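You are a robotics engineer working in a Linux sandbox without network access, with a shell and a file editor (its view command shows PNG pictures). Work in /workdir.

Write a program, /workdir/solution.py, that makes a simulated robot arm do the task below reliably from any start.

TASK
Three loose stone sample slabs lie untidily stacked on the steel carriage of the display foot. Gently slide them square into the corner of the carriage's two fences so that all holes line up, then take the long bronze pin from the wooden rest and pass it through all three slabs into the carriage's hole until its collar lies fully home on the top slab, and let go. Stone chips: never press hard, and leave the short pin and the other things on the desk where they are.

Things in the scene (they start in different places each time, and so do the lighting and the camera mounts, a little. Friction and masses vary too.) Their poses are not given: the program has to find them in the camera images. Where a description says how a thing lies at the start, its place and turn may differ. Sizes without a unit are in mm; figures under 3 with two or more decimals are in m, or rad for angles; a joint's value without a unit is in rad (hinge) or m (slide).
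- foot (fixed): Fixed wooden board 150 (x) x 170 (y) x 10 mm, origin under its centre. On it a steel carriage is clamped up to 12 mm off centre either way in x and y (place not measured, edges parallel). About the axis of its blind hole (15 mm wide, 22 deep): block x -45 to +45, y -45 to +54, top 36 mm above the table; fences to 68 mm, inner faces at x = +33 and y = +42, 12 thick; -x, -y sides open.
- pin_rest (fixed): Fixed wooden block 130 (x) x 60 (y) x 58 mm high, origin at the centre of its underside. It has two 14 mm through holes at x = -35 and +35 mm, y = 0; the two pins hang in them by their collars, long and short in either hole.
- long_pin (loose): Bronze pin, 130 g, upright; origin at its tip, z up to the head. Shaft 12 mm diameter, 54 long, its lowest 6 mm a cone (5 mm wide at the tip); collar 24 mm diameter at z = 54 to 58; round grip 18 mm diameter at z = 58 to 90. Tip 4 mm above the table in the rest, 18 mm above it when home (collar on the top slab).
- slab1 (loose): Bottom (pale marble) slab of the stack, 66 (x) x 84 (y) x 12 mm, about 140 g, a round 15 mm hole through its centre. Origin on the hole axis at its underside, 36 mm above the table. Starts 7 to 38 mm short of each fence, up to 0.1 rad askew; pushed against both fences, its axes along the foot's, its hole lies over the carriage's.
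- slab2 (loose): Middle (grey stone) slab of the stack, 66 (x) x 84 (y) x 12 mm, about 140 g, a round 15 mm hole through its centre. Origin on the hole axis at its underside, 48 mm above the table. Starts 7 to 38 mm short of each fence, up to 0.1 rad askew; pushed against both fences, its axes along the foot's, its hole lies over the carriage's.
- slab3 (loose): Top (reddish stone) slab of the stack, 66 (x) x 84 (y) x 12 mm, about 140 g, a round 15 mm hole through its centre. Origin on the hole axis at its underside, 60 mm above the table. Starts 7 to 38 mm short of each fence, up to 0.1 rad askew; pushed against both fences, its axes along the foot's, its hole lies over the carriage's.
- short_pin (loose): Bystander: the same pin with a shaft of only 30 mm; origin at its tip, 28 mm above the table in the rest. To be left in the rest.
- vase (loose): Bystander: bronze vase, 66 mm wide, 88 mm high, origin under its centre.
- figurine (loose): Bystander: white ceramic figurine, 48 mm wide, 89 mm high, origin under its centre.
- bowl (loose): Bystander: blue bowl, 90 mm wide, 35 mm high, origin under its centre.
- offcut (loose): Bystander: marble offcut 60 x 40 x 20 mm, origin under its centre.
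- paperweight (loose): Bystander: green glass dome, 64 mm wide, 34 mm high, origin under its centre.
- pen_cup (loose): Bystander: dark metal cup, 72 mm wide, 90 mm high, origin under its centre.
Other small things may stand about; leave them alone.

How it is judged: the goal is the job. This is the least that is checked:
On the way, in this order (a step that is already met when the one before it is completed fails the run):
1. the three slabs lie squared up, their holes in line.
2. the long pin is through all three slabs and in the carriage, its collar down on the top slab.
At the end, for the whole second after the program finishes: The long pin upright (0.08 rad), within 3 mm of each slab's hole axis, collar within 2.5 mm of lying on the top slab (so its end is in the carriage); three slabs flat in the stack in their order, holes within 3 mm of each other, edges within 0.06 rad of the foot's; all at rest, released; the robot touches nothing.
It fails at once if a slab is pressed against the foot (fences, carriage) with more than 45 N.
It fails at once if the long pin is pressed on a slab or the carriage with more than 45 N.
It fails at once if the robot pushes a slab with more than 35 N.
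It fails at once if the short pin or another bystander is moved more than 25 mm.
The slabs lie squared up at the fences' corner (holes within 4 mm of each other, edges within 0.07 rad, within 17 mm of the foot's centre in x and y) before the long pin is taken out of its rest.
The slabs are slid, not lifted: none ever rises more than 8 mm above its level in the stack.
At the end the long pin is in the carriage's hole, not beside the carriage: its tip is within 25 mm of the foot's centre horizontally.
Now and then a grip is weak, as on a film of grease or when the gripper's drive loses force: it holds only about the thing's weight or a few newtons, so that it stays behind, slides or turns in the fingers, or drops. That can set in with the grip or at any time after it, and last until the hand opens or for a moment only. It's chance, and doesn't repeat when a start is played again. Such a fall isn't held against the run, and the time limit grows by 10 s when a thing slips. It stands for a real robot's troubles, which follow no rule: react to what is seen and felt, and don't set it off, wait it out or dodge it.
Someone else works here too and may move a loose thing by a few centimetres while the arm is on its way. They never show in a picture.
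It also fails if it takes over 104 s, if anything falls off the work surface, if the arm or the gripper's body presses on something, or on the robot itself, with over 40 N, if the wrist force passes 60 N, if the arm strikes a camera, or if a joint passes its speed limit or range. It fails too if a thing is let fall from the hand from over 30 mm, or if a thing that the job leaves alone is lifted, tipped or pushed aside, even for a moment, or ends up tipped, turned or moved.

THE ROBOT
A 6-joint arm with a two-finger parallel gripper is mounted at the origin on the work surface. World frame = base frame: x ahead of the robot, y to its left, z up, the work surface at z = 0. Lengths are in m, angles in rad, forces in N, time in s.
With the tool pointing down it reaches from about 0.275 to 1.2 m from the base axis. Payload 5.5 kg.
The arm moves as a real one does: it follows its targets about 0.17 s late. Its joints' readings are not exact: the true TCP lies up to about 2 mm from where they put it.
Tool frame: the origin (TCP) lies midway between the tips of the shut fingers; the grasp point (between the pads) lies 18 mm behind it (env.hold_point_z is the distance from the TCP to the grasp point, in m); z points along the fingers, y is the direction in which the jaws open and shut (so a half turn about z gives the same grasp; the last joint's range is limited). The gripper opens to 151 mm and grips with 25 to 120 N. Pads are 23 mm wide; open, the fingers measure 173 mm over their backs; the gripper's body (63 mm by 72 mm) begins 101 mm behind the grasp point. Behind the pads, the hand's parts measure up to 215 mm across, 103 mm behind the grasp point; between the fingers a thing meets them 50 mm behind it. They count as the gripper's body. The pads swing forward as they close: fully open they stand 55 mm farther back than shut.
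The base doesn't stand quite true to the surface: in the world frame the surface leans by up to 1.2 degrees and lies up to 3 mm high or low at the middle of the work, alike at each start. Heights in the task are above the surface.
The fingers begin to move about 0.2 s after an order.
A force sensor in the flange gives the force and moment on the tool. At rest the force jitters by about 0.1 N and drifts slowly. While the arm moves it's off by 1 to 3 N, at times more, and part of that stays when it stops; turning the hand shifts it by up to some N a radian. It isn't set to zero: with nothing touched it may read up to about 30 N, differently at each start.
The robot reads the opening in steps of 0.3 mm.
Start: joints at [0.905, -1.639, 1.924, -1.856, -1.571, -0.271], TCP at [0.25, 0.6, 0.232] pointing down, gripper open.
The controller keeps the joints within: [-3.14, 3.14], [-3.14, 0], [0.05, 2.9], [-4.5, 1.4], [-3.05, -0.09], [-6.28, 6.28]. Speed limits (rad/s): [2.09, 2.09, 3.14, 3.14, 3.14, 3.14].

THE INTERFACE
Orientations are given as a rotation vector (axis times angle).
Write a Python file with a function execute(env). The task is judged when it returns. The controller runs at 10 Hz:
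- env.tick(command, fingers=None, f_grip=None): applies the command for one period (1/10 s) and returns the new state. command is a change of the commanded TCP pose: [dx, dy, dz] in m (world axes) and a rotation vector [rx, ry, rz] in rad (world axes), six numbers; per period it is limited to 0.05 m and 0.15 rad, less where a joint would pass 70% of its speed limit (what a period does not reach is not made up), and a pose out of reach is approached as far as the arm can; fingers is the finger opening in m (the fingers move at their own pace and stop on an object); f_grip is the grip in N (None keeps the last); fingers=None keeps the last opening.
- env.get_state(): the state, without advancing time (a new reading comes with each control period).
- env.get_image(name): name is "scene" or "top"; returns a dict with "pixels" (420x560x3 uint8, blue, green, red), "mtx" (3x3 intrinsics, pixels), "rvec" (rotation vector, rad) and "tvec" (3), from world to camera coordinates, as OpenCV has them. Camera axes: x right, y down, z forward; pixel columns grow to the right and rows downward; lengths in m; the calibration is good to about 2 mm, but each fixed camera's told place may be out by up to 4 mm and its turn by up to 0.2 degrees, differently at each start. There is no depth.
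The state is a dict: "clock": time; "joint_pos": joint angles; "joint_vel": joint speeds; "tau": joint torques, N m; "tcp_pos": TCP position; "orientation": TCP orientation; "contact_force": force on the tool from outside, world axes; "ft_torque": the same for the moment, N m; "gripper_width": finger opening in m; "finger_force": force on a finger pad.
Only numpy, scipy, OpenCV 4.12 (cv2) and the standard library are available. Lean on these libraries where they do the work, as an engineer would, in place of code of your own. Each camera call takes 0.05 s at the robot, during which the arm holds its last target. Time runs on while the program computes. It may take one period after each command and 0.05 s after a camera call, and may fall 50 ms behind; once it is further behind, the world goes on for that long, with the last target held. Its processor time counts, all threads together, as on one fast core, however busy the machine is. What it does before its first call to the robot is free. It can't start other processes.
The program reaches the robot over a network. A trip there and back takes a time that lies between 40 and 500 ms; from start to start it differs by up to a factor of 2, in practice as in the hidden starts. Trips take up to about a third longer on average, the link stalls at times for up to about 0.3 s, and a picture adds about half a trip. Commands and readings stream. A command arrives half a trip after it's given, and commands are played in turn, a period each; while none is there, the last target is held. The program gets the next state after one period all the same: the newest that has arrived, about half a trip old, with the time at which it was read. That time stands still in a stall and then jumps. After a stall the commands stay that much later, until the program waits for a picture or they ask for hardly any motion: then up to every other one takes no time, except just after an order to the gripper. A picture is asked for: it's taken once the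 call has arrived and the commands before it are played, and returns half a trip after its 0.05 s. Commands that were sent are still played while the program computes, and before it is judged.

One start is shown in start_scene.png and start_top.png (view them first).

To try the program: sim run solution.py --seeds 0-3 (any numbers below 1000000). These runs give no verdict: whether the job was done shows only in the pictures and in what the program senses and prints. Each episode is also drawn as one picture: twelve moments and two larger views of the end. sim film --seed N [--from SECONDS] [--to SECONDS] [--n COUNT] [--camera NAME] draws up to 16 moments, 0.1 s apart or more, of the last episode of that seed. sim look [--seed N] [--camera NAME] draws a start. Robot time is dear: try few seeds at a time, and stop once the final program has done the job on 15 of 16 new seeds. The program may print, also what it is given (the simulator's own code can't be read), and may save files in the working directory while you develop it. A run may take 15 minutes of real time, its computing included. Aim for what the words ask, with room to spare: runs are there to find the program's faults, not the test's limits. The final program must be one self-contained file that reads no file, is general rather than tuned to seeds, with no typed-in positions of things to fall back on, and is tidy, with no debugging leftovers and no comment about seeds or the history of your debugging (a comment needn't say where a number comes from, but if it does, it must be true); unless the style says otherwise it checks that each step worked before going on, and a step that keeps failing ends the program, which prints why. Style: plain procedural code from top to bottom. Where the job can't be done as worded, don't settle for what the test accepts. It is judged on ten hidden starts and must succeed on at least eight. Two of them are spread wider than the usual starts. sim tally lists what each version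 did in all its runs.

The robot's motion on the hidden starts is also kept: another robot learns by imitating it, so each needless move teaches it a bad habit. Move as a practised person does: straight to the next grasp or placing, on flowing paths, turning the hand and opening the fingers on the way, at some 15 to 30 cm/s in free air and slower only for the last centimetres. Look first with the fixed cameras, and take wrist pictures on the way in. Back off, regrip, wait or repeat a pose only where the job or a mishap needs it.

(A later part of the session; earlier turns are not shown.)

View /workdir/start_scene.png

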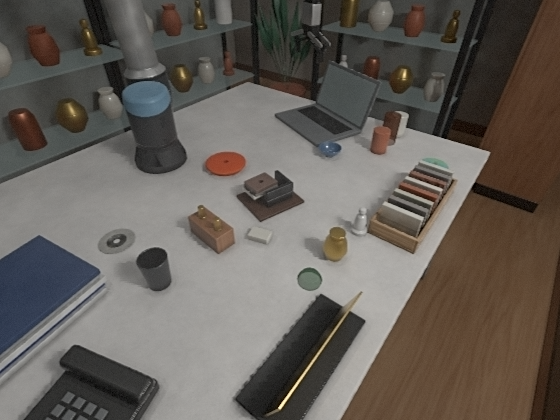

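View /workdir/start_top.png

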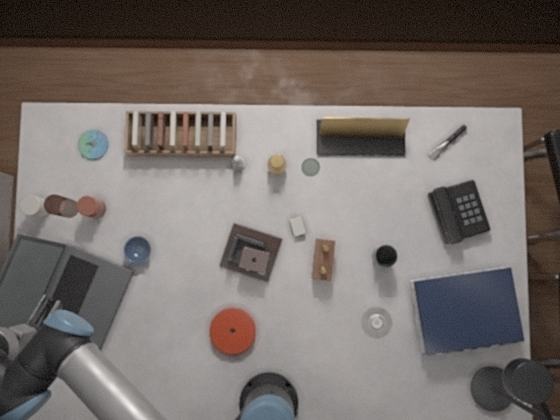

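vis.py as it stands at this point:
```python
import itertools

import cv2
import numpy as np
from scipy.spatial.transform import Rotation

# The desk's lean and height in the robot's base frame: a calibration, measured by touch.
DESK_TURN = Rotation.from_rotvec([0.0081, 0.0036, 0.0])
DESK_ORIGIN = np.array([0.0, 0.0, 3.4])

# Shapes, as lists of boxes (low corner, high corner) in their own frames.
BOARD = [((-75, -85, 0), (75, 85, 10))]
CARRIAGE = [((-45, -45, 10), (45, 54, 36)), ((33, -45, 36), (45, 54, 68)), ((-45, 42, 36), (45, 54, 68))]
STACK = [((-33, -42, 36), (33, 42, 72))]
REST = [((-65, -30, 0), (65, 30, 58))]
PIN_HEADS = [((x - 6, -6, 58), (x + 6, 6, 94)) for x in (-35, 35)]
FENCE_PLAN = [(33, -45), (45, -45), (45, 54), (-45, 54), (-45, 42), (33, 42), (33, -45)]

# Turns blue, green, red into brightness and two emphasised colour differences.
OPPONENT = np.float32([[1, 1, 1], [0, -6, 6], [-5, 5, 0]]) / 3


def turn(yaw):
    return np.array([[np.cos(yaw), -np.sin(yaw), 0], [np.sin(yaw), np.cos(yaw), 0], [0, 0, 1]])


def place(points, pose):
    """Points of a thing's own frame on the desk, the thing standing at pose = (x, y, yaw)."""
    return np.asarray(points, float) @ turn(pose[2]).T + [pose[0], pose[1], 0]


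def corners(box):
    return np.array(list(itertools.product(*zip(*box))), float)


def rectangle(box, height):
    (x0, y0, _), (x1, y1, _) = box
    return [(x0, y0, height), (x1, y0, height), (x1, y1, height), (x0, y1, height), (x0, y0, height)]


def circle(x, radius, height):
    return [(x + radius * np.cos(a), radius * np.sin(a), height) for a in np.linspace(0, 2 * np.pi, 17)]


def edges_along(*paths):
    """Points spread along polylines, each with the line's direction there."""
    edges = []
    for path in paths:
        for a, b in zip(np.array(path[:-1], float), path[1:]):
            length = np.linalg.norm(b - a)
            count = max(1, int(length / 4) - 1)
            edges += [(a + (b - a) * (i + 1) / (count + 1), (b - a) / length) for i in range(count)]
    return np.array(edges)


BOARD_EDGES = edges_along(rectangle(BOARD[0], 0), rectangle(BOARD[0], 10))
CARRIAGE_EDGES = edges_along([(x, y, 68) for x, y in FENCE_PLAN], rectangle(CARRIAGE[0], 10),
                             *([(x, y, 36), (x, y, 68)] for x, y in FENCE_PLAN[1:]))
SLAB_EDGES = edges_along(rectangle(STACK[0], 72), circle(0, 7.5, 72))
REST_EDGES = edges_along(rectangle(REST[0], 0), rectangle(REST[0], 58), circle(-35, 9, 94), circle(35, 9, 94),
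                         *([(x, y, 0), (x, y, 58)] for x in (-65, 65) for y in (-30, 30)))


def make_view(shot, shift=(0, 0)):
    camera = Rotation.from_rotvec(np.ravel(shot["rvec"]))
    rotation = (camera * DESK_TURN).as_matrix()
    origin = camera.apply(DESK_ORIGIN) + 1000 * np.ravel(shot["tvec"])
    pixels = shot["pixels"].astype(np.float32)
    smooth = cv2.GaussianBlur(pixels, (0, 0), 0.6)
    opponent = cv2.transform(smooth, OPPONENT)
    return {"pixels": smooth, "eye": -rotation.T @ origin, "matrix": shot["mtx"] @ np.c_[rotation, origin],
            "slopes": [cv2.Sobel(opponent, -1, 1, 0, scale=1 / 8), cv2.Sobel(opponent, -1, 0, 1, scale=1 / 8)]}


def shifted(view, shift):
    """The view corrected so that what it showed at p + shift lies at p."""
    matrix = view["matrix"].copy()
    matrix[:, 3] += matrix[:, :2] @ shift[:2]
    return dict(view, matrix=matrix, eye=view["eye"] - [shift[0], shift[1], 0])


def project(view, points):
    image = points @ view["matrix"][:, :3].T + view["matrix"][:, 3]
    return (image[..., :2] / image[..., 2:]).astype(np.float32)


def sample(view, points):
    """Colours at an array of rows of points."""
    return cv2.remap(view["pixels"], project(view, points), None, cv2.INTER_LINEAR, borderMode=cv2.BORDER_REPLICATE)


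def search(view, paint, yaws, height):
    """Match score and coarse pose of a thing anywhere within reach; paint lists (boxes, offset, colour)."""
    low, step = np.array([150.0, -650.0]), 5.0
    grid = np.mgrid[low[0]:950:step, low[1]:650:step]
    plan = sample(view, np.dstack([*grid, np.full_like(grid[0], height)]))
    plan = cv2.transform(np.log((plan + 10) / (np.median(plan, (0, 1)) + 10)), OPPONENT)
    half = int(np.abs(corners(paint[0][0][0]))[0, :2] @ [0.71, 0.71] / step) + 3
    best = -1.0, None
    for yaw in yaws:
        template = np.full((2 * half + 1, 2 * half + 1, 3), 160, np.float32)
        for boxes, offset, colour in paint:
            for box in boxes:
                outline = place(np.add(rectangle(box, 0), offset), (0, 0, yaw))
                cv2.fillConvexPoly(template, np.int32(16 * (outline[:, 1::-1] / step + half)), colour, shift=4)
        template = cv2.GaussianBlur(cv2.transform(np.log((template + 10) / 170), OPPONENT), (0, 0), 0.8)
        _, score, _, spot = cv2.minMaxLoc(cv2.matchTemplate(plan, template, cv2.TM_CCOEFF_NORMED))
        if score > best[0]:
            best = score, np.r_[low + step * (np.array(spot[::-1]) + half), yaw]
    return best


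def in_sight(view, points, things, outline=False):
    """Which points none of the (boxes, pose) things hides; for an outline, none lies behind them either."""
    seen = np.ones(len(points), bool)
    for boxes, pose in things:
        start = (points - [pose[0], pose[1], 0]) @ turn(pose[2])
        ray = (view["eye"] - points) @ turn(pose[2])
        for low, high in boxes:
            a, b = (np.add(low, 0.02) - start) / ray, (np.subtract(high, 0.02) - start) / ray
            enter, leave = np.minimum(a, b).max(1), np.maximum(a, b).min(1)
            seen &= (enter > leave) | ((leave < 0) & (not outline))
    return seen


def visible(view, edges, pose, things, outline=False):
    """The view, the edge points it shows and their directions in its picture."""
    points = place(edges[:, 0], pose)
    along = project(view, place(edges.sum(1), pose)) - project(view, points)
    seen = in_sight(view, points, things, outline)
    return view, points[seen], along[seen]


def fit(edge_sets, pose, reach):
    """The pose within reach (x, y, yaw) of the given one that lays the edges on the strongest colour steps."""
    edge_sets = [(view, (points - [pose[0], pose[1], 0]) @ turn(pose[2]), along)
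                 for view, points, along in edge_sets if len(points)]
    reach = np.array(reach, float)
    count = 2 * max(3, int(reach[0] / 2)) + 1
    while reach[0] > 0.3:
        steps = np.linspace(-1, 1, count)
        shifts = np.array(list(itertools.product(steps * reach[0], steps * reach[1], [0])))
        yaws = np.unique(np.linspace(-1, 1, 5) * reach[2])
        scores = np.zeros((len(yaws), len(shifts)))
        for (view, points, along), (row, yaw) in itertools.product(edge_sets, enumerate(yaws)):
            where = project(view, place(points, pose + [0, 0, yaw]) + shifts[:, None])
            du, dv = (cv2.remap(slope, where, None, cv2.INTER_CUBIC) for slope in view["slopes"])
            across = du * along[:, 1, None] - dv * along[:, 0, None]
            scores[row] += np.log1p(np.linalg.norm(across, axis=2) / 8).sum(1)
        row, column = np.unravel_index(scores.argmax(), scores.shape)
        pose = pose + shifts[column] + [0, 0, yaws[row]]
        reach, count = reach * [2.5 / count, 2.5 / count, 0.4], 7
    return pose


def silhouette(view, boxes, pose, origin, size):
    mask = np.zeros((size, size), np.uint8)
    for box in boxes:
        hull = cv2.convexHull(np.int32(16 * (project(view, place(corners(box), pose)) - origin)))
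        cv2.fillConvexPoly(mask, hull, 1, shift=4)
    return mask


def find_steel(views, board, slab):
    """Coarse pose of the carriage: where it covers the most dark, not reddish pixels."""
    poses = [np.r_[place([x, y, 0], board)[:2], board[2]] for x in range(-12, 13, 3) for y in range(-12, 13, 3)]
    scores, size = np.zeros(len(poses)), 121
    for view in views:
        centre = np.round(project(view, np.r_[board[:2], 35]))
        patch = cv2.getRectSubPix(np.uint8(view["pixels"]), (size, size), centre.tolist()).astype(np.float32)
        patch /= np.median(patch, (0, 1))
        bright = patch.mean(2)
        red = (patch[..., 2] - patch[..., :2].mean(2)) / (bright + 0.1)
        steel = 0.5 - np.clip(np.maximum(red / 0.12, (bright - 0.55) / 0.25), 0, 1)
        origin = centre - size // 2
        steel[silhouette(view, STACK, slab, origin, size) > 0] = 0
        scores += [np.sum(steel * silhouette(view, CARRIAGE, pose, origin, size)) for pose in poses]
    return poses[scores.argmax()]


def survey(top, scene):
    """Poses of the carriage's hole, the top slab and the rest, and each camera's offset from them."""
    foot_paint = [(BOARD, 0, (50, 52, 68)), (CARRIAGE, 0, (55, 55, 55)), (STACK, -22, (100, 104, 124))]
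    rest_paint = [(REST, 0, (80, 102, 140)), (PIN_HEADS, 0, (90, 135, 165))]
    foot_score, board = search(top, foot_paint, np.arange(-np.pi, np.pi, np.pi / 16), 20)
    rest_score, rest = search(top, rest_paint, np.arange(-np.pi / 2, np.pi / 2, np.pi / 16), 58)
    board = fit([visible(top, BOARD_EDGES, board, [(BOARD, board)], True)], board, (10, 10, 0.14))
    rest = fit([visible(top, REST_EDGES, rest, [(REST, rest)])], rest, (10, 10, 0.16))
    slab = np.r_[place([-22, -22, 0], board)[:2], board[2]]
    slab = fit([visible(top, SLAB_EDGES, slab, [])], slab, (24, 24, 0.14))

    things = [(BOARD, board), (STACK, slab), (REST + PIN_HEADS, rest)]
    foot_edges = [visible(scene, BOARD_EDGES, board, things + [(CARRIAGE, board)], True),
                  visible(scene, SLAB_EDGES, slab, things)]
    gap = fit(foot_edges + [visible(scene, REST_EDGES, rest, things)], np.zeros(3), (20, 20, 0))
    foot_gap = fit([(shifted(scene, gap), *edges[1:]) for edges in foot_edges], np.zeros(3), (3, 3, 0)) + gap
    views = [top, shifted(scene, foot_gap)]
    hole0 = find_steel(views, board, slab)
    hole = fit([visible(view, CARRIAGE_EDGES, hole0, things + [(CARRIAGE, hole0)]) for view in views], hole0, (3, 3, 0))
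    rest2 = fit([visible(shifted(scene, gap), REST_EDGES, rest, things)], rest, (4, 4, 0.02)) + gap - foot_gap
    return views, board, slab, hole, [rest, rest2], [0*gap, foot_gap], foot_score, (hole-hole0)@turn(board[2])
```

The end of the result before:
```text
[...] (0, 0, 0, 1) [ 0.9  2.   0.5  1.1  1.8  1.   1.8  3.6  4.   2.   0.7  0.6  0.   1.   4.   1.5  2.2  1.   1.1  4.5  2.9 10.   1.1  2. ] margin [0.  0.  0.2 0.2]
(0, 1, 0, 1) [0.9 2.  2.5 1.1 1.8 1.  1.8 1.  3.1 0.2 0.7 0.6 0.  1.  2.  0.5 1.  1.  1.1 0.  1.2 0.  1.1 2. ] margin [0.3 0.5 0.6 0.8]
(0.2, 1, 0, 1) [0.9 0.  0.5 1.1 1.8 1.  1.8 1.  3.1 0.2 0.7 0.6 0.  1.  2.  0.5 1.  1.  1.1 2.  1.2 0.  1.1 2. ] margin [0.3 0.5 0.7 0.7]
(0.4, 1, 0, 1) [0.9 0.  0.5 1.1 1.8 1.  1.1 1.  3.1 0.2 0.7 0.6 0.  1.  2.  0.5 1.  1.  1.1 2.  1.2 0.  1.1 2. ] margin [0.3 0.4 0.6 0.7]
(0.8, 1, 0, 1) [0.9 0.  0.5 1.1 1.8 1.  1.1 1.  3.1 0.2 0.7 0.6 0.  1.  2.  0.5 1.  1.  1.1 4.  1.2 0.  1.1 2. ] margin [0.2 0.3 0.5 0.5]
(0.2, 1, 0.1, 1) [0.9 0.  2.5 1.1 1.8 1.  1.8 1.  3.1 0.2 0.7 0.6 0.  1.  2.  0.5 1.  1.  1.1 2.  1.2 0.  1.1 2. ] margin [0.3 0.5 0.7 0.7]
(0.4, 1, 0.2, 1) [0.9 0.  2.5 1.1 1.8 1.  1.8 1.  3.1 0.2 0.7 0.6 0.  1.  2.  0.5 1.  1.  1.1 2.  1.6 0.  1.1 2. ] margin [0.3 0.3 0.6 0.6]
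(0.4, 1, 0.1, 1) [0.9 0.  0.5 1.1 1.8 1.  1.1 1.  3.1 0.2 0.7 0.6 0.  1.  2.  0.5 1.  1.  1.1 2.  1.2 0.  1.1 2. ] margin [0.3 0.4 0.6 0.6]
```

```bash
cd /workdir; python3 - <<'E'
s=open('vis.py').read()
a=s.index('def silhouette');b=s.index('def survey');s=s[:a]+s[b:]
s=s[:s.index('    foot_gap = fit')]+'''    foot_gap = fit([(shifted(scene, gap), *edges[1:]) for edges in foot_edges], np.zeros(3), (3, 3, 0)) + gap
    offsets = [-foot_gap / 2, foot_gap / 2]
    views = [shifted(top, offsets[0]), shifted(scene, offsets[1])]
    board, slab, rest = (pose + foot_gap / 2 for pose in (board, slab, rest))
    things = [(BOARD, board), (STACK, slab), (REST + PIN_HEADS, rest)]
    board = fit([visible(view, BOARD_EDGES, board, things + [(CARRIAGE, board)], True) for view in views],
                board, (2, 2, 0.03))
    hole = fit([visible(view, CARRIAGE_EDGES, board, things + [(CARRIAGE, board)]) for view in views],
               board, (12, 12, 0))
    rest2 = fit([visible(views[1], REST_EDGES, rest, things)], rest, (6, 6, 0.02))
    return offsets, board, slab, hole, rest, rest2
'''
s=s.replace('''shifts = np.array(list(itertools.product(steps * reach[0], steps * reach[1], [0])))''','''shifts = np.array(list(itertools.product(steps * reach[0], steps * reach[1], [0]))) @ turn(pose[2]).T''')
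open('vis.py','w').write(s)
E
cat > arm1.py <<'E'

import pickle, time
from types import SimpleNamespace
from scipy.ndimage import convolve1d
np.set_printoptions(precision=2,suppress=True,linewidth=200)
UP = np.array([0.0, 0.0, 1.0])
LEVER = 0.41
LOG=[];IMS=[]
def hand_turn(yaw, roll=0.0):
    return Rotation.from_euler("xz", [np.pi + roll, yaw])

def read(arm, state):
    arm.time = state["clock"]
    arm.at = DESK_TURN.inv().apply(1000 * state["tcp_pos"] - DESK_ORIGIN)
    arm.turned = DESK_TURN.inv() * Rotation.from_rotvec(state["orientation"])
    arm.width = 1000 * state["gripper_width"]
    moment = state["ft_torque"]
    arm.raw = np.array([-moment[1] / LEVER, moment[0] / LEVER, state["contact_force"][2]])
    arm.force = arm.raw - arm.tare
    arm.state=state

def tick(arm, goal=None, rotation=None, opening=None, grip=None):
    goal = arm.goal if goal is None else np.array(goal, float)
    rotation = arm.rotation if rotation is None else rotation
    command = np.r_[DESK_TURN.apply(goal - arm.goal) / 1000, DESK_TURN.apply((rotation * arm.rotation.inv()).as_rotvec())]
    arm.goal, arm.rotation = goal, rotation
    read(arm, arm.env.tick(command, None if opening is None else opening / 1000, grip))
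    LOG.append((arm.tag,arm.time,arm.goal,arm.at,arm.force,arm.width,arm.state['finger_force'],arm.turned.as_matrix(),arm.state))

def travel(arm, legs, rotation=None, opening=None):
    points = np.array([arm.goal] + [point for point, _ in legs])
    times = np.r_[0, np.cumsum(np.linalg.norm(np.diff(points, axis=0), axis=1) / [speed for _, speed in legs])]
    clock = np.arange(-2, np.ceil(times[-1] / 0.1) + 3) * 0.1
    path = np.stack([np.interp(clock, times, axis) for axis in points.T], 1)
    path = convolve1d(path, np.array([1, 2, 3, 2, 1]) / 9, axis=0, mode="nearest")[1:]
    start = arm.rotation
    swing = np.zeros(3) if rotation is None else (rotation * start.inv()).as_rotvec()
    for point, share in zip(path, np.linspace(0, 1, len(path) + 1)[1:]):
        tick(arm, point, Rotation.from_rotvec(swing * share ** 2 * (3 - 2 * share)) * start, opening)

def settle(arm):
    for _ in range(15):
        if np.linalg.norm(arm.at - arm.goal) < 0.6: break
        tick(arm)

def wait(arm,n):
    for _ in range(n): tick(arm)
def snap(arm,tag):
    IMS.append((tag,arm.env.get_image('top'),arm.env.get_image('scene'),arm.at,arm.turned.as_matrix()))

def execute(env):
  try: run(env)
  finally:
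    k=time.time_ns();print('KEY',k);pickle.dump((LOG,IMS),open(f'/workdir/data/r{k}.pkl','wb'))
def run(env):
    arm=SimpleNamespace(env=env,tare=np.zeros(3),tag='start');read(arm,env.get_state());arm.goal=arm.at;arm.rotation=arm.turned
    snap(arm,'start')
    offsets,board,slab,hole,rest,rest2=survey(make_view(IMS[0][1]),make_view(IMS[0][2]))
    axes=turn(hole[2]);yaw=hole[2]+np.pi/4
    W=54
    vee=np.array([-33,-42,0])+np.array([1,1,0])*(W/2-11.5)/2**.5
    home=place(vee,hole)+UP*37.5
    gap=np.minimum(((hole-slab)@axes)[:2]+12,38)+9
    start=home-axes[:,:2]@gap
    travel(arm,[(start+UP*77,280)],hand_turn(yaw),W);settle(arm);snap(arm,'hover');arm.tare=arm.raw
    arm.tag='down';travel(arm,[(start,110)])
    felt=np.zeros(2);hold=None
    for axis in (0,1,0):
        arm.tag='push%d'%axis
        for i in range(150):
            at=((arm.at-home)@axes)[:2];goal=((arm.goal-home)@axes)[:2];f=-(arm.force@axes)[:2]
            if f[axis]>7: break
            lead=2.2+.45*np.maximum(0,-at-9)
            new=np.clip(at+lead,goal,goal+np.clip(.25*(-goal-7),.6,5))
            new[1-axis]=min(new[1],-8) if hold is None else hold
            tick(arm,home+axes[:,:2]@new)
        felt[axis]=at[axis]-f[axis]/40;hold=felt[axis]+.1;print('axis',axis,at,f,arm.width,round(arm.time,1))
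    arm.tag='leave'
    err=axes[:,:2]@(felt+(W-arm.width)/2/2**.5)
    print('cam err',err,'offsets',offsets[1],'rest2-rest',rest2-rest)
    hole=hole+err;rest=(rest+rest2)/2+err
    pins=place([[-35,0,64.5],[35,0,64.5]],rest)
    back=arm.goal-axes@[6,6,0]
    legs=[(back,40),(back+UP*80,160)]
    for pin in pins:
        travel(arm,legs+[(pin+UP*55,250)]);travel(arm,[(pin,100)],opening=38);settle(arm);wait(arm,3);arm.tare=arm.raw;arm.tag='close'
        tick(arm,opening=10,grip=40);snap(arm,'pin');wait(arm,10)
        print('closed',arm.width,arm.force@turn(yaw))
        arm.tag='centre';base=arm.goal+UP*1.5
        for i in range(12):
            base=base+np.r_[arm.force[:2]*.035,0];tick(arm,base)
        print('centred',(base-pin)@turn(yaw),arm.force@turn(yaw))
        side=turn(yaw)[:,1];pivot=base-UP*8;ang=0
        def pose(a):
            q=Rotation.from_rotvec(turn(yaw)[:,0]*a);return pivot+q.apply(base-pivot),q*hand_turn(yaw)
        for sg in(1,-1):
            arm.tag='rock%d'%sg
            while -sg*arm.force@side<3 and abs(ang)<.11: ang+=sg*.005;tick(arm,*pose(ang))
            print('ang',round(ang,3))
        arm.tag='back'
        for a in np.linspace(ang,0,5):tick(arm,*pose(a))
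        tick(arm,base-UP*1.2);wait(arm,3);tick(arm,opening=38);wait(arm,6)
        legs=[(pin+UP*55,120)]
    travel(arm,legs)
    arm.tag='table'
    for w in(54,0):
        p=place([0,0,72 if w==0 else 68],rest) if 0 else None
    p=place([0,0,0],rest);travel(arm,[(p+UP*120,150)],hand_turn(rest[2]+np.pi/2*0),0);wait(arm,5)
    for w in (0,40):
        tick(arm,opening=w);travel(arm,[(p+UP*(63 if w==0 else 61),100)]);settle(arm);wait(arm,6);arm.tare=arm.raw
        while arm.raw[2]-arm.tare[2]<2.5 and arm.goal[2]>45: tick(arm,arm.goal-UP*np.clip(.6+arm.goal[2]-arm.at[2],0,.2))
        print('rest top',w,arm.width,arm.at,arm.force);travel(arm,[(p+UP*64,50)])
E
cat > go.sh <<'E'
#!/bin/bash
sim run $1 --seeds $2 > o.txt; python3 - <<'P'
import re,os
t=open('o.txt').read()
for blk in re.split(r'(?m)^(?=seed \d+:)',t):
    m=re.match(r'seed (\d+):',blk);k=re.search(r'KEY (\d+)',blk)
    if m and k: os.rename(f'data/r{k[1]}.pkl',f'data/run{m[1]}.pkl')
print(re.sub(r' *KEY \d+\n','',t))
P
E
chmod +x go.sh; cat vis.py arm1.py > e2.py; ./go.sh e2.py 0-1
```

```text
seed 0: ran (51.09 s, 0.38 s of it while the program computed)
  peaks (forces smoothed over 0.04 s; joint_speed as a share of its limit): {'wrist_N': 18.95, 'joint_speed': 0.41}
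  printed:
    axis 0 [ 1.18 -7.98] [7.47 0.57] 54.096 10.0
    axis 1 [ 0.99 -2.89] [2.93 9.24] 54.096 11.3
    axis 0 [ 1.52 -3.27] [8.09 6.39] 54.096 11.7
    cam err [ 0.16 -3.4   0.  ] offsets [-4.83  0.51  0.  ] rest2-rest [ 3.45  2.69 -0.  ]
    closed 15.456 [-1.32  0.55  4.82]
    centred [-0.09  0.05  1.5 ] [-0.03  0.05 -1.56]
    ang 0.04
    ang -0.07
    closed 15.456 [-1.15  0.56  4.72]
    centred [-0.09  0.03  1.5 ] [-0.06 -0.01 -1.48]
    ang 0.065
    ang -0.11
    rest top 0 0.0 [607.86 118.11  57.78] [-1.09  0.01  2.54]
    rest top 40 40.02 [607.86 118.11  55.16] [-1.57  0.1   4.11]
seed 1: ran (47.81 s, 0.36 s of it while the program computed)
  peaks (forces smoothed over 0.04 s; joint_speed as a share of its limit): {'wrist_N': 18.21, 'joint_speed': 0.37}
  printed:
    axis 0 [-5.15 -8.72] [8.47 5.12] 54.096 7.5
    axis 1 [-5.07 -7.  ] [0.71 7.48] 54.096 8.2
    axis 0 [-4.32 -7.41] [7.82 4.42] 54.096 8.7
    cam err [-2.12 -8.27  0.  ] offsets [ 2.68 -4.83  0.  ] rest2-rest [ 0.19 -0.42 -0.01]
    closed 15.732 [0.14 1.72 6.21]
    centred [0.02 0.1  1.5 ] [ 0.01 -0.01 -1.06]
    ang 0.085
    ang -0.105
    closed 15.456 [-0.19  1.48  5.52]
    centred [-0.02  0.09  1.5 ] [-0.02 -0.02 -1.23]
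    ang 0.04
    ang -0.07
    rest top 0 0.0 [576.95 -79.07  57.78] [-1.66  0.59  3.75]
    rest top 40 40.02 [576.97 -79.06  55.17] [-1.84  0.62  2.82]
seed 0 drawn, picture: /workdir/pics/film_28_0.png
seed 1 drawn, picture: /workdir/pics/film_28_1.png
2 run
```

```bash
cd /workdir; cat > lg.py <<'E'
import pickle,sys,numpy as np
np.set_printoptions(precision=2,suppress=True,linewidth=200)
L,I=pickle.load(open(f'data/run{sys.argv[1]}.pkl','rb'))
for tag,t,g,a,f,w,ff,R,s in L:
    if any(tag.startswith(x) for x in sys.argv[2:]):
        yaw=np.arctan2(R[1,0],R[0,0]);
        if tag.startswith('push'):yaw-=np.pi/4
        T=np.array([[np.cos(yaw),-np.sin(yaw),0],[np.sin(yaw),np.cos(yaw),0],[0,0,1]])
        print(tag,round(t,2),a,'lead',(g-a)@T,'F',f@T,'w',round(w,1),round(ff,1),'roll',round(R[2,1],4))
E
python3 lg.py 1 push; python3 lg.py 1 close centre rock
```

View /workdir/pics/film_28_1.png

```text
push0 5.65 [573.19  30.18  43.05] lead [ 5.09  4.95 -5.55] F [-0.02 -0.03 -1.02] w 54.1 0.0 roll -0.0003
push0 5.75 [573.41  30.7   39.7 ] lead [ 9.05  9.52 -2.2 ] F [-0.18 -0.17  0.14] w 54.1 0.0 roll -0.0005
push0 5.85 [575.09  33.84  38.34] lead [ 8.67 12.04 -0.84] F [-0.13 -0.13 -0.15] w 54.1 0.0 roll -0.0002
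push0 5.95 [577.22  38.66  37.82] lead [ 6.57 13.11 -0.32] F [ 0.06 -0.06 -0.31] w 54.1 0.0 roll -0.0001
push0 6.05 [578.64  43.94  37.66] lead [ 5.53 11.61 -0.16] F [-0.62 -3.75  1.73] w 54.1 1.9 roll 0.0001
push0 6.15 [579.47  48.77  37.72] lead [ 4.89  9.79 -0.22] F [-0.32 -3.07  0.76] w 54.1 1.6 roll 0.0006
push0 6.25 [580.16  53.11  37.76] lead [ 4.15  8.26 -0.26] F [-0.34 -3.17  1.51] w 54.1 1.7 roll 0.0007
push0 6.35 [580.86  56.63  37.74] lead [ 3.51  7.28 -0.24] F [-0.35 -3.24  0.58] w 54.1 1.7 roll 0.0008
push0 6.45 [581.47  59.69  37.75] lead [ 2.86  6.28 -0.25] F [-0.3  -3.26  1.19] w 54.1 1.7 roll 0.0007
push0 6.55 [581.98  62.3   37.81] lead [ 2.24  5.45 -0.31] F [-0.28 -3.27  1.29] w 54.1 1.7 roll 0.0009
push0 6.65 [582.33  64.48  37.77] lead [ 1.83  4.76 -0.27] F [-0.72 -3.59  1.62] w 54.1 1.9 roll 0.0008
push0 6.75 [582.56  66.39  37.74] lead [ 1.64  4.1  -0.24] F [-0.7  -3.72  1.74] w 54.1 1.9 roll 0.0008
push0 6.85 [582.77  67.92  37.75] lead [ 1.56  3.66 -0.25] F [-1.46 -3.87  1.82] w 54.1 2.0 roll 0.0008
push0 6.95 [582.9   69.26  37.73] lead [ 1.63  3.2  -0.23] F [-2.2  -4.51  2.52] w 54.1 2.4 roll 0.0007
push0 7.05 [583.19  70.42  37.74] lead [ 1.57  2.81 -0.24] F [-2.36 -4.47  2.22] w 54.1 2.5 roll 0.0008
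push0 7.15 [583.41  71.55  37.7 ] lead [ 1.61  2.41 -0.2 ] F [-2.63 -4.41  2.86] w 54.1 2.5 roll 0.0006
push0 7.25 [583.74  72.43  37.68] lead [ 1.62  1.96 -0.18] F [-2.98 -4.34  2.83] w 54.1 2.6 roll 0.0006
push0 7.35 [584.06  73.18  37.69] lead [ 1.66  1.35 -0.19] F [-3.86 -4.6   3.56] w 54.1 3.0 roll 0.0006
push0 7.45 [584.31  73.66  37.63] lead [ 1.81  0.97 -0.13] F [-6.35 -5.33  5.15] w 54.1 4.2 roll 0.0004
push0 7.55 [584.59  74.01  37.52] lead [ 1.84  0.72 -0.02] F [-8.47 -5.12  6.71] w 54.1 5.2 roll 0.0001
push1 7.65 [585.05  74.28  37.52] lead [-0.64  1.2  -0.02] F [-8.42 -4.18  6.27] w 54.1 5.0 roll -0.0
push1 7.75 [585.21  74.51  37.49] lead [-0.86  1.64  0.01] F [-7.86 -4.14  6.43] w 54.1 4.8 roll -0.0002
push1 7.85 [584.82  74.66  37.57] lead [-0.54  1.93 -0.07] F [-3.53 -5.09  2.46] w 54.1 3.8 roll 0.0003
push1 7.95 [584.43  75.09  37.63] lead [-0.3   1.68 -0.13] F [-1.02 -4.48  0.63] w 54.1 2.8 roll 0.0005
push1 8.05 [584.21  75.42  37.69] lead [-0.19  1.82 -0.19] F [-0.61 -5.97  0.38] w 54.1 3.4 roll 0.0008
push1 8.15 [584.14  75.67  37.78] lead [-0.2   1.94 -0.28] F [-0.7  -7.48  0.7 ] w 54.1 4.1 roll 0.0011
push0 8.25 [584.05  75.9   37.81] lead [ 0.42 -0.33 -0.31] F [-1.08 -9.12  0.61] w 54.1 4.9 roll 0.0013
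push0 8.35 [584.07  76.01  37.89] lead [ 0.97 -0.43 -0.39] F [-1.49 -9.52  0.62] w 54.1 5.1 roll 0.0015
push0 8.45 [584.35  75.63  37.76] lead [ 1.41  0.01 -0.26] F [-2.61 -6.87  0.84] w 54.1 4.0 roll 0.001
push0 8.55 [584.68  75.47  37.64] lead [ 1.75  0.27 -0.14] F [-4.99 -5.24  3.63] w 54.1 3.9 roll 0.0005
push0 8.65 [584.97  75.51  37.48] lead [1.91 0.32 0.02] F [-7.82 -4.43  5.85] w 54.1 5.0 roll -0.0
close 12.15 [545.23 -93.79  64.56] lead [-0.02  0.06 -0.06] F [ 0.01 -0.02 -0.19] w 38.1 0.0 roll 0.0001
close 12.68 [545.43 -93.92  64.83] lead [-0.01  0.3  -0.33] F [0.02 1.73 6.28] w 15.7 39.4 roll 0.0006
close 12.78 [545.43 -93.9   64.83] lead [-0.01  0.29 -0.33] F [0.03 1.73 6.12] w 15.7 39.4 roll 0.0006
close 12.88 [545.36 -93.92  64.78] lead [ 0.03  0.23 -0.28] F [0.05 1.73 6.16] w 15.7 39.4 roll 0.0005
close 12.97 [545.42 -93.89  64.84] lead [-0.02  0.27 -0.34] F [0.07 1.71 6.07] w 15.7 39.4 roll 0.0006
close 13.07 [545.41 -93.96  64.83] lead [ 0.05  0.3  -0.33] F [0.06 1.71 6.32] w 15.7 39.4 roll 0.0006
close 13.18 [545.4  -93.92  64.82] lead [ 0.02  0.27 -0.32] F [0.07 1.74 6.05] w 15.7 39.4 roll 0.0005
close 13.28 [545.41 -93.91  64.82] lead [ 0.    0.27 -0.32] F [0.1  1.72 6.16] w 15.7 39.4 roll 0.0006
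close 13.38 [545.42 -93.88  64.82] lead [-0.03  0.27 -0.32] F [0.09 1.71 6.26] w 15.7 39.4 roll 0.0006
close 13.47 [545.4  -93.91  64.81] lead [ 0.    0.26 -0.31] F [0.12 1.69 6.26] w 15.7 39.4 roll 0.0005
close 13.57 [545.4  -93.91  64.8 ] lead [ 0.    0.26 -0.3 ] F [0.14 1.72 6.21] w 15.7 39.4 roll 0.0005
centre 13.68 [545.42 -93.88  64.84] lead [-0.03  0.33  1.16] F [0.12 1.71 6.31] w 15.7 39.4 roll 0.0006
centre 13.78 [545.38 -93.9   64.92] lead [0.02 0.36 1.08] F [ 0.2  -0.43  1.08] w 15.5 39.7 roll 0.0005
centre 13.88 [545.07 -93.77  65.25] lead [0.05 0.01 0.75] F [-0.01  0.02 -0.72] w 15.5 39.8 roll -0.0001
centre 13.97 [544.99 -93.73  65.6 ] lead [ 0.05 -0.08  0.4 ] F [ 0.02 -0.   -0.78] w 15.5 39.8 roll -0.0002
centre 14.07 [545.   -93.64  65.79] lead [-0.03 -0.1   0.21] F [ 0.04 -0.   -0.75] w 15.5 39.8 roll -0.0002
centre 14.18 [544.98 -93.64  65.84] lead [-0.02 -0.13  0.16] F [ 0.01  0.01 -0.82] w 15.5 39.8 roll -0.0003
centre 14.28 [545.04 -93.7   65.95] lead [ 0.   -0.05  0.05] F [ 0.02 -0.01 -0.96] w 15.5 39.8 roll -0.0001
centre 14.38 [545.03 -93.69  65.93] lead [-0.   -0.06  0.07] F [-0.01  0.   -0.79] w 15.5 39.8 roll -0.0001
centre 14.47 [545.02 -93.65  65.94] lead [-0.04 -0.09  0.06] F [ 0.01 -0.   -1.  ] w 15.5 39.8 roll -0.0001
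centre 14.57 [544.99 -93.67  65.92] lead [-0.   -0.1   0.08] F [-0.02 -0.02 -0.88] w 15.5 39.8 roll -0.0002
centre 14.68 [545.03 -93.72  65.99] lead [ 0.02 -0.05  0.01] F [-0.01 -0.01 -1.15] w 15.5 39.8 roll -0.0001
centre 14.78 [544.98 -93.69  65.91] lead [ 0.02 -0.11  0.09] F [ 0.01 -0.01 -1.06] w 15.5 39.8 roll -0.0002
rock1 14.88 [545.01 -93.71  65.95] lead [ 0.02 -0.11  0.05] F [ 0.01 -0.01 -0.94] w 15.5 39.8 roll -0.0002
rock1 14.97 [544.98 -93.68  65.92] lead [ 0.01 -0.19  0.08] F [ 0.01  0.03 -0.77] w 15.5 39.8 roll -0.0006
rock1 15.07 [545.   -93.68  65.93] lead [ 0.   -0.21  0.07] F [ 0.   -0.01 -0.94] w 15.5 39.8 roll -0.0032
rock1 15.18 [545.03 -93.73  65.94] lead [ 0.03 -0.2   0.06] F [-0.   -0.05 -0.72] w 15.5 39.8 roll -0.0071
rock1 15.28 [545.07 -93.74  65.94] lead [ 0.02 -0.21  0.06] F [-0.   -0.1  -1.34] w 15.5 39.8 roll -0.0117
rock1 15.38 [545.14 -93.74  65.93] lead [-0.01 -0.18  0.07] F [-0.   -0.16 -1.11] w 15.5 39.8 roll -0.0166
rock1 15.47 [545.15 -93.75  65.92] lead [-0.01 -0.2   0.07] F [-0.02 -0.21 -0.92] w 15.5 39.8 roll -0.0215
rock1 15.57 [545.21 -93.79  65.94] lead [ 0.   -0.18  0.05] F [-0.01 -0.24 -1.24] w 15.5 39.8 roll -0.0264
rock1 15.68 [545.24 -93.75  65.92] lead [-0.05 -0.21  0.07] F [-0.02 -0.3  -1.17] w 15.5 39.8 roll -0.0315
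rock1 15.78 [545.24 -93.84  65.92] lead [ 0.04 -0.2   0.07] F [-0.02 -0.33 -1.69] w 15.5 39.8 roll -0.0365
rock1 15.88 [545.32 -93.87  65.94] lead [ 0.02 -0.15  0.05] F [ 0.   -0.56 -1.57] w 15.5 39.8 roll -0.0414
rock1 15.97 [545.41 -93.88  65.95] lead [-0.01 -0.12  0.04] F [-0.02 -1.   -1.62] w 15.5 39.8 roll -0.0464
rock1 16.07 [545.42 -93.9   65.94] lead [ 0.   -0.13  0.04] F [-0.03 -1.5  -1.77] w 15.5 39.8 roll -0.0513
rock1 16.18 [545.52 -93.95  65.97] lead [ 0.   -0.06  0.01] F [-0.02 -1.98 -1.84] w 15.5 39.8 roll -0.0562
rock1 16.27 [545.57 -94.    65.97] lead [ 0.03 -0.04  0.01] F [-0.   -2.48 -2.21] w 15.5 39.8 roll -0.0611
rock1 16.38 [545.67 -94.07  66.02] lead [ 0.04  0.04 -0.05] F [ 0.02 -2.99 -2.22] w 15.5 39.8 roll -0.066
rock1 16.48 [545.76 -94.08  66.01] lead [ 0.01  0.09 -0.04] F [ 0.   -3.56 -2.99] w 15.5 39.8 roll -0.0709
rock-1 16.57 [545.82 -94.12  66.03] lead [ 0.01  0.2  -0.06] F [ 0.03 -4.05 -3.09] w 15.5 39.8 roll -0.0758
rock-1 16.68 [545.92 -94.2   66.06] lead [ 0.05  0.36 -0.09] F [ 0.09 -4.19 -3.02] w 15.5 39.9 roll -0.0798
rock-1 16.77 [545.97 -94.22  66.04] lead [ 0.04  0.45 -0.06] F [ 0.11 -4.31 -2.91] w 15.5 39.9 roll -0.0797
rock-1 16.88 [545.87 -94.18  66.03] lead [ 0.05  0.39 -0.04] F [ 0.1  -3.91 -2.51] w 15.5 39.9 roll -0.0769
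rock-1 16.98 [545.85 -94.14  66.07] lead [ 0.03  0.39 -0.08] F [ 0.1  -3.34 -1.94] w 15.5 39.9 roll -0.0727
rock-1 17.07 [545.77 -94.11  66.06] lead [ 0.03  0.35 -0.07] F [ 0.03 -2.68 -1.42] w 15.5 39.9 roll -0.068
rock-1 17.18 [545.7  -94.07  66.07] lead [ 0.03  0.31 -0.08] F [-0.01 -2.   -0.64] w 15.5 40.1 roll -0.0632
rock-1 17.27 [545.61 -94.03  66.05] lead [ 0.03  0.25 -0.05] F [-0.06 -1.47  0.16] w 15.5 40.2 roll -0.0583
rock-1 17.38 [545.52 -93.93  65.99] lead [-0.01  0.17  0.  ] F [-0.1  -1.12 -0.9 ] w 15.5 40.2 roll -0.0536
rock-1 17.48 [545.47 -93.96  66.01] lead [ 0.03  0.17 -0.02] F [-0.09 -0.83 -0.51] w 15.5 40.2 roll -0.0485
rock-1 17.57 [545.37 -93.87  65.96] lead [-0.    0.08  0.04] F [-0.05 -0.56 -0.91] w 15.5 40.2 roll -0.0437
rock-1 17.68 [545.28 -93.89  65.92] lead [0.06 0.06 0.08] F [-0.   -0.38 -1.01] w 15.5 40.2 roll -0.0388
rock-1 17.77 [545.23 -93.79  65.93] lead [-0.01  0.    0.07] F [ 0.02 -0.31 -0.86] w 15.5 40.2 roll -0.0338
rock-1 17.88 [545.23 -93.79  65.96] lead [-0.01  0.04  0.04] F [ 0.02 -0.26 -0.67] w 15.5 40.2 roll -0.0288
rock-1 17.98 [545.15 -93.79  65.92] lead [0.03 0.01 0.08] F [-0.01 -0.23 -0.66] w 15.5 40.2 roll -0.0239
rock-1 18.07 [545.1  -93.76  65.89] lead [ 0.02 -0.    0.11] F [ 0.   -0.16 -0.45] w 15.5 40.2 roll -0.0189
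rock-1 18.18 [545.09 -93.74  65.9 ] lead [0.01 0.02 0.1 ] F [-0.01 -0.13 -0.52] w 15.5 40.2 roll -0.0139
rock-1 18.27 [545.06 -93.75  65.94] lead [0.03 0.03 0.06] F [ 0.04 -0.11 -0.54] w 15.5 40.2 roll -0.0088
rock-1 18.38 [544.99 -93.7   65.9 ] lead [ 0.02 -0.01  0.1 ] F [ 0.03 -0.04 -0.1 ] w 15.5 40.2 roll -0.0039
rock-1 18.48 [545.01 -93.7   65.94] lead [0.01 0.05 0.06] F [-0.01  0.   -0.26] w 15.5 40.2 roll 0.0012
rock-1 18.57 [544.96 -93.66  65.92] lead [0.   0.02 0.08] F [-0.03  0.03 -0.74] w 15.5 40.2 roll 0.0061
rock-1 18.68 [544.91 -93.62  65.93] lead [-0.01 -0.    0.06] F [ 0.02  0.08 -0.68] w 15.5 40.2 roll 0.0112
rock-1 18.77 [544.9  -93.64  65.95] lead [0.01 0.04 0.05] F [ 0.01  0.14 -0.91] w 15.5 40.2 roll 0.0162
rock-1 18.88 [544.81 -93.62  65.91] lead [ 0.03 -0.    0.08] F [-0.01  0.18 -0.65] w 15.5 40.2 roll 0.0211
rock-1 18.98 [544.82 -93.58  65.92] lead [-0.    0.03  0.07] F [ 0.04  0.2  -0.42] w 15.5 40.2 roll 0.0261
rock-1 19.07 [544.78 -93.56  65.94] lead [-0.01  0.01  0.05] F [ 0.02  0.25 -0.63] w 15.5 40.2 roll 0.0312
rock-1 19.18 [544.77 -93.55  65.92] lead [-0.01  0.05  0.07] F [ 0.03  0.3  -0.23] w 15.5 40.2 roll 0.0362
rock-1 19.27 [544.7  -93.53  65.91] lead [0.   0.01 0.08] F [ 0.02  0.36 -0.66] w 15.5 40.2 roll 0.0411
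rock-1 19.38 [544.63 -93.51  65.89] lead [ 0.02 -0.02  0.09] F [ 0.    0.38 -0.66] w 15.5 40.2 roll 0.0461
rock-1 19.48 [544.65 -93.52  65.93] lead [0.02 0.04 0.06] F [ 0.03  0.43 -0.73] w 15.5 40.2 roll 0.0511
rock-1 19.57 [544.62 -93.49  65.92] lead [-0.    0.04  0.06] F [-0.01  0.5  -0.71] w 15.5 40.2 roll 0.0562
rock-1 19.68 [544.55 -93.48  65.9 ] lead [0.03 0.01 0.08] F [ 0.02  0.79 -0.29] w 15.5 40.2 roll 0.0611
rock-1 19.77 [544.45 -93.41  65.86] lead [ 0.01 -0.07  0.12] F [-0.02  1.11 -1.07] w 15.5 40.2 roll 0.066
rock-1 19.88 [544.42 -93.36  65.86] lead [-0.02 -0.08  0.11] F [-0.01  1.54 -0.97] w 15.5 40.2 roll 0.0709
rock-1 19.98 [544.28 -93.29  65.75] lead [-0.02 -0.19  0.22] F [-0.03  1.92 -0.54] w 15.5 40.2 roll 0.0757
rock-1 20.07 [544.24 -93.26  65.74] lead [-0.02 -0.2   0.22] F [-0.07  2.3  -0.32] w 15.5 40.2 roll 0.0806
rock-1 20.18 [544.19 -93.25  65.74] lead [-0.01 -0.21  0.22] F [-0.05  2.65  0.36] w 15.5 40.3 roll 0.0856
rock-1 20.27 [544.15 -93.23  65.76] lead [-0.02 -0.21  0.19] F [-0.08  3.06  0.63] w 15.5 40.4 roll 0.0906
close 24.77 [608.67 -64.3   64.54] lead [-0.01  0.02 -0.04] F [ 0.   -0.02  0.29] w 38.1 0.0 roll 0.0001
close 25.3 [608.89 -64.41  64.83] lead [-0.01  0.26 -0.33] F [-0.21  1.49  5.54] w 15.5 39.4 roll 0.0006
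close 25.4 [608.89 -64.41  64.79] lead [-0.01  0.26 -0.29] F [-0.18  1.48  5.64] w 15.5 39.4 roll 0.0005
close 25.5 [608.88 -64.41  64.83] lead [ 0.    0.26 -0.33] F [-0.19  1.47  5.48] w 15.5 39.4 roll 0.0006
close 25.6 [608.88 -64.38  64.81] lead [-0.03  0.24 -0.31] F [-0.24  1.48  5.7 ] w 15.5 39.4 roll 0.0005
close 25.7 [608.92 -64.41  64.83] lead [-0.02  0.29 -0.33] F [-0.21  1.47  5.54] w 15.5 39.4 roll 0.0006
close 25.8 [608.88 -64.4   64.84] lead [-0.01  0.25 -0.34] F [-0.2   1.49  5.59] w 15.5 39.4 roll 0.0005
close 25.9 [608.88 -64.4   64.83] lead [-0.    0.25 -0.33] F [-0.19  1.48  5.69] w 15.5 39.4 roll 0.0006
close 26.0 [608.89 -64.42  64.83] lead [ 0.    0.27 -0.33] F [-0.2   1.48  5.54] w 15.5 39.4 roll 0.0005
close 26.1 [608.89 -64.43  64.84] lead [ 0.02  0.28 -0.34] F [-0.22  1.46  5.5 ] w 15.5 39.4 roll 0.0006
close 26.2 [608.89 -64.38  64.81] lead [-0.03  0.25 -0.31] F [-0.19  1.48  5.52] w 15.5 39.4 roll 0.0005
centre 26.3 [608.89 -64.39  64.83] lead [-0.03  0.31  1.17] F [-0.2   1.47  5.59] w 15.5 39.4 roll 0.0005
centre 26.4 [608.81 -64.38  64.87] lead [-0.01  0.29  1.13] F [ 0.05 -0.25  1.24] w 15.5 39.6 roll 0.0004
centre 26.5 [608.51 -64.23  65.19] lead [-0.   -0.06  0.81] F [-0.05  0.05 -1.52] w 15.5 39.8 roll -0.0002
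centre 26.6 [608.5  -64.18  65.59] lead [-0.04 -0.09  0.41] F [-0.03 -0.01 -1.24] w 15.5 39.8 roll -0.0002
centre 26.7 [608.47 -64.23  65.78] lead [ 0.01 -0.09  0.22] F [-0.02 -0.03 -1.14] w 15.5 39.8 roll -0.0002
centre 26.8 [608.47 -64.24  65.86] lead [ 0.01 -0.09  0.14] F [-0.03  0.   -1.  ] w 15.5 39.8 roll -0.0002
centre 26.9 [608.41 -64.25  65.86] lead [ 0.06 -0.14  0.14] F [-0.03  0.   -0.96] w 15.5 39.8 roll -0.0003
centre 27.0 [608.43 -64.22  65.84] lead [ 0.02 -0.14  0.16] F [-0.04  0.01 -1.07] w 15.5 39.8 roll -0.0003
centre 27.1 [608.44 -64.23  65.87] lead [ 0.02 -0.12  0.13] F [-0.04 -0.01 -1.29] w 15.5 39.8 roll -0.0002
centre 27.2 [608.45 -64.2   65.9 ] lead [-0.01 -0.13  0.1 ] F [-0.04 -0.02 -1.07] w 15.5 39.8 roll -0.0002
centre 27.3 [608.45 -64.22  65.9 ] lead [ 0.01 -0.12  0.1 ] F [-0.03 -0.02 -1.25] w 15.5 39.8 roll -0.0002
centre 27.4 [608.4  -64.2   65.88] lead [ 0.01 -0.17  0.12] F [-0.02 -0.02 -1.23] w 15.5 39.8 roll -0.0003
rock1 27.5 [608.51 -64.27  65.97] lead [ 0.02 -0.08  0.03] F [-0.02  0.   -1.19] w 15.5 39.8 roll -0.0001
rock1 27.6 [608.41 -64.22  65.89] lead [ 0.02 -0.24  0.11] F [-0.05  0.04 -1.21] w 15.5 39.8 roll -0.0008
rock1 27.7 [608.42 -64.24  65.87] lead [ 0.04 -0.26  0.13] F [-0.03 -0.02 -1.15] w 15.5 39.8 roll -0.0033
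rock1 27.8 [608.48 -64.23  65.9 ] lead [ 0.   -0.25  0.1 ] F [-0.   -0.07 -1.13] w 15.5 39.8 roll -0.0072
rock1 27.9 [608.54 -64.3   65.92] lead [ 0.03 -0.2   0.08] F [-0.   -0.67 -1.82] w 15.5 39.8 roll -0.0117
rock1 28.0 [608.65 -64.35  65.95] lead [ 0.03 -0.12  0.05] F [-0.02 -1.44 -1.82] w 15.5 39.8 roll -0.0165
rock1 28.1 [608.73 -64.39  65.93] lead [ 0.03 -0.07  0.07] F [-0.02 -2.28 -2.36] w 15.5 39.8 roll -0.0213
rock1 28.2 [608.84 -64.46  65.97] lead [0.03 0.02 0.03] F [-0.05 -3.12 -3.36] w 15.5 39.9 roll -0.0261
rock-1 28.3 [608.93 -64.53  66.02] lead [ 0.06  0.17 -0.02] F [-0.03 -3.94 -3.95] w 15.5 39.9 roll -0.031
rock-1 28.4 [609.06 -64.57  66.01] lead [ 0.04  0.34 -0.02] F [-0.01 -4.34 -4.11] w 15.5 39.9 roll -0.0349
rock-1 28.5 [609.1  -64.59  66.06] lead [ 0.04  0.43 -0.07] F [-0.03 -4.31 -3.61] w 15.5 39.9 roll -0.0348
rock-1 28.6 [609.09 -64.54  66.11] lead [-0.    0.44 -0.11] F [-0.08 -3.34 -2.77] w 15.5 39.9 roll -0.0318
rock-1 28.7 [608.93 -64.45  66.02] lead [-0.01  0.3  -0.03] F [-0.07 -2.34 -2.54] w 15.5 40.2 roll -0.0279
rock-1 28.8 [608.89 -64.46  66.06] lead [ 0.02  0.3  -0.06] F [-0.09 -1.51 -1.4 ] w 15.5 40.3 roll -0.0232
rock-1 28.9 [608.71 -64.4   66.  ] lead [0.04 0.16 0.  ] F [-0.13 -0.76 -1.65] w 15.5 40.3 roll -0.0186
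rock-1 29.0 [608.61 -64.3   65.94] lead [0.01 0.06 0.06] F [-0.08 -0.24 -1.6 ] w 15.5 40.3 roll -0.0137
rock-1 29.1 [608.53 -64.26  65.91] lead [-0.    0.01  0.09] F [-0.04 -0.08 -2.05] w 15.5 40.3 roll -0.0089
rock-1 29.2 [608.48 -64.26  65.93] lead [0.02 0.01 0.07] F [-0.06 -0.04 -1.66] w 15.5 40.3 roll -0.0038
rock-1 29.3 [608.44 -64.24  65.89] lead [ 0.02 -0.    0.1 ] F [-0.03 -0.   -1.74] w 15.5 40.3 roll 0.0012
rock-1 29.4 [608.38 -64.22  65.87] lead [ 0.03 -0.02  0.13] F [-0.04  0.06 -1.77] w 15.5 40.3 roll 0.0061
rock-1 29.5 [608.35 -64.17  65.86] lead [ 0.01 -0.03  0.14] F [-0.    0.09 -1.17] w 15.5 40.3 roll 0.011
rock-1 29.6 [608.3  -64.17  65.84] lead [ 0.03 -0.03  0.15] F [ 0.01  0.12 -1.01] w 15.5 40.3 roll 0.016
rock-1 29.7 [608.3  -64.15  65.88] lead [0.01 0.   0.12] F [-0.    0.17 -1.37] w 15.5 40.3 roll 0.0211
rock-1 29.8 [608.26 -64.16  65.91] lead [0.03 0.01 0.09] F [-0.06  0.24 -1.44] w 15.5 40.3 roll 0.0261
rock-1 29.9 [608.25 -64.16  65.91] lead [0.04 0.04 0.08] F [-0.03  0.25 -1.57] w 15.5 40.3 roll 0.0311
rock-1 30.0 [608.16 -64.09  65.87] lead [ 0.02 -0.03  0.12] F [-0.03  0.57 -1.47] w 15.5 40.3 roll 0.0361
rock-1 30.1 [608.07 -64.07  65.8 ] lead [ 0.04 -0.09  0.19] F [-0.06  1.27 -0.75] w 15.5 40.3 roll 0.0409
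rock-1 30.2 [607.97 -64.02  65.79] lead [ 0.04 -0.15  0.19] F [-0.06  2.07 -0.88] w 15.5 40.4 roll 0.0457
rock-1 30.3 [607.91 -63.96  65.8 ] lead [ 0.02 -0.2   0.19] F [-0.1   2.7  -0.05] w 15.5 40.4 roll 0.0507
rock-1 30.4 [607.8  -63.93  65.72] lead [ 0.04 -0.27  0.26] F [-0.1   3.14  0.2 ] w 15.5 40.5 roll 0.0555
```

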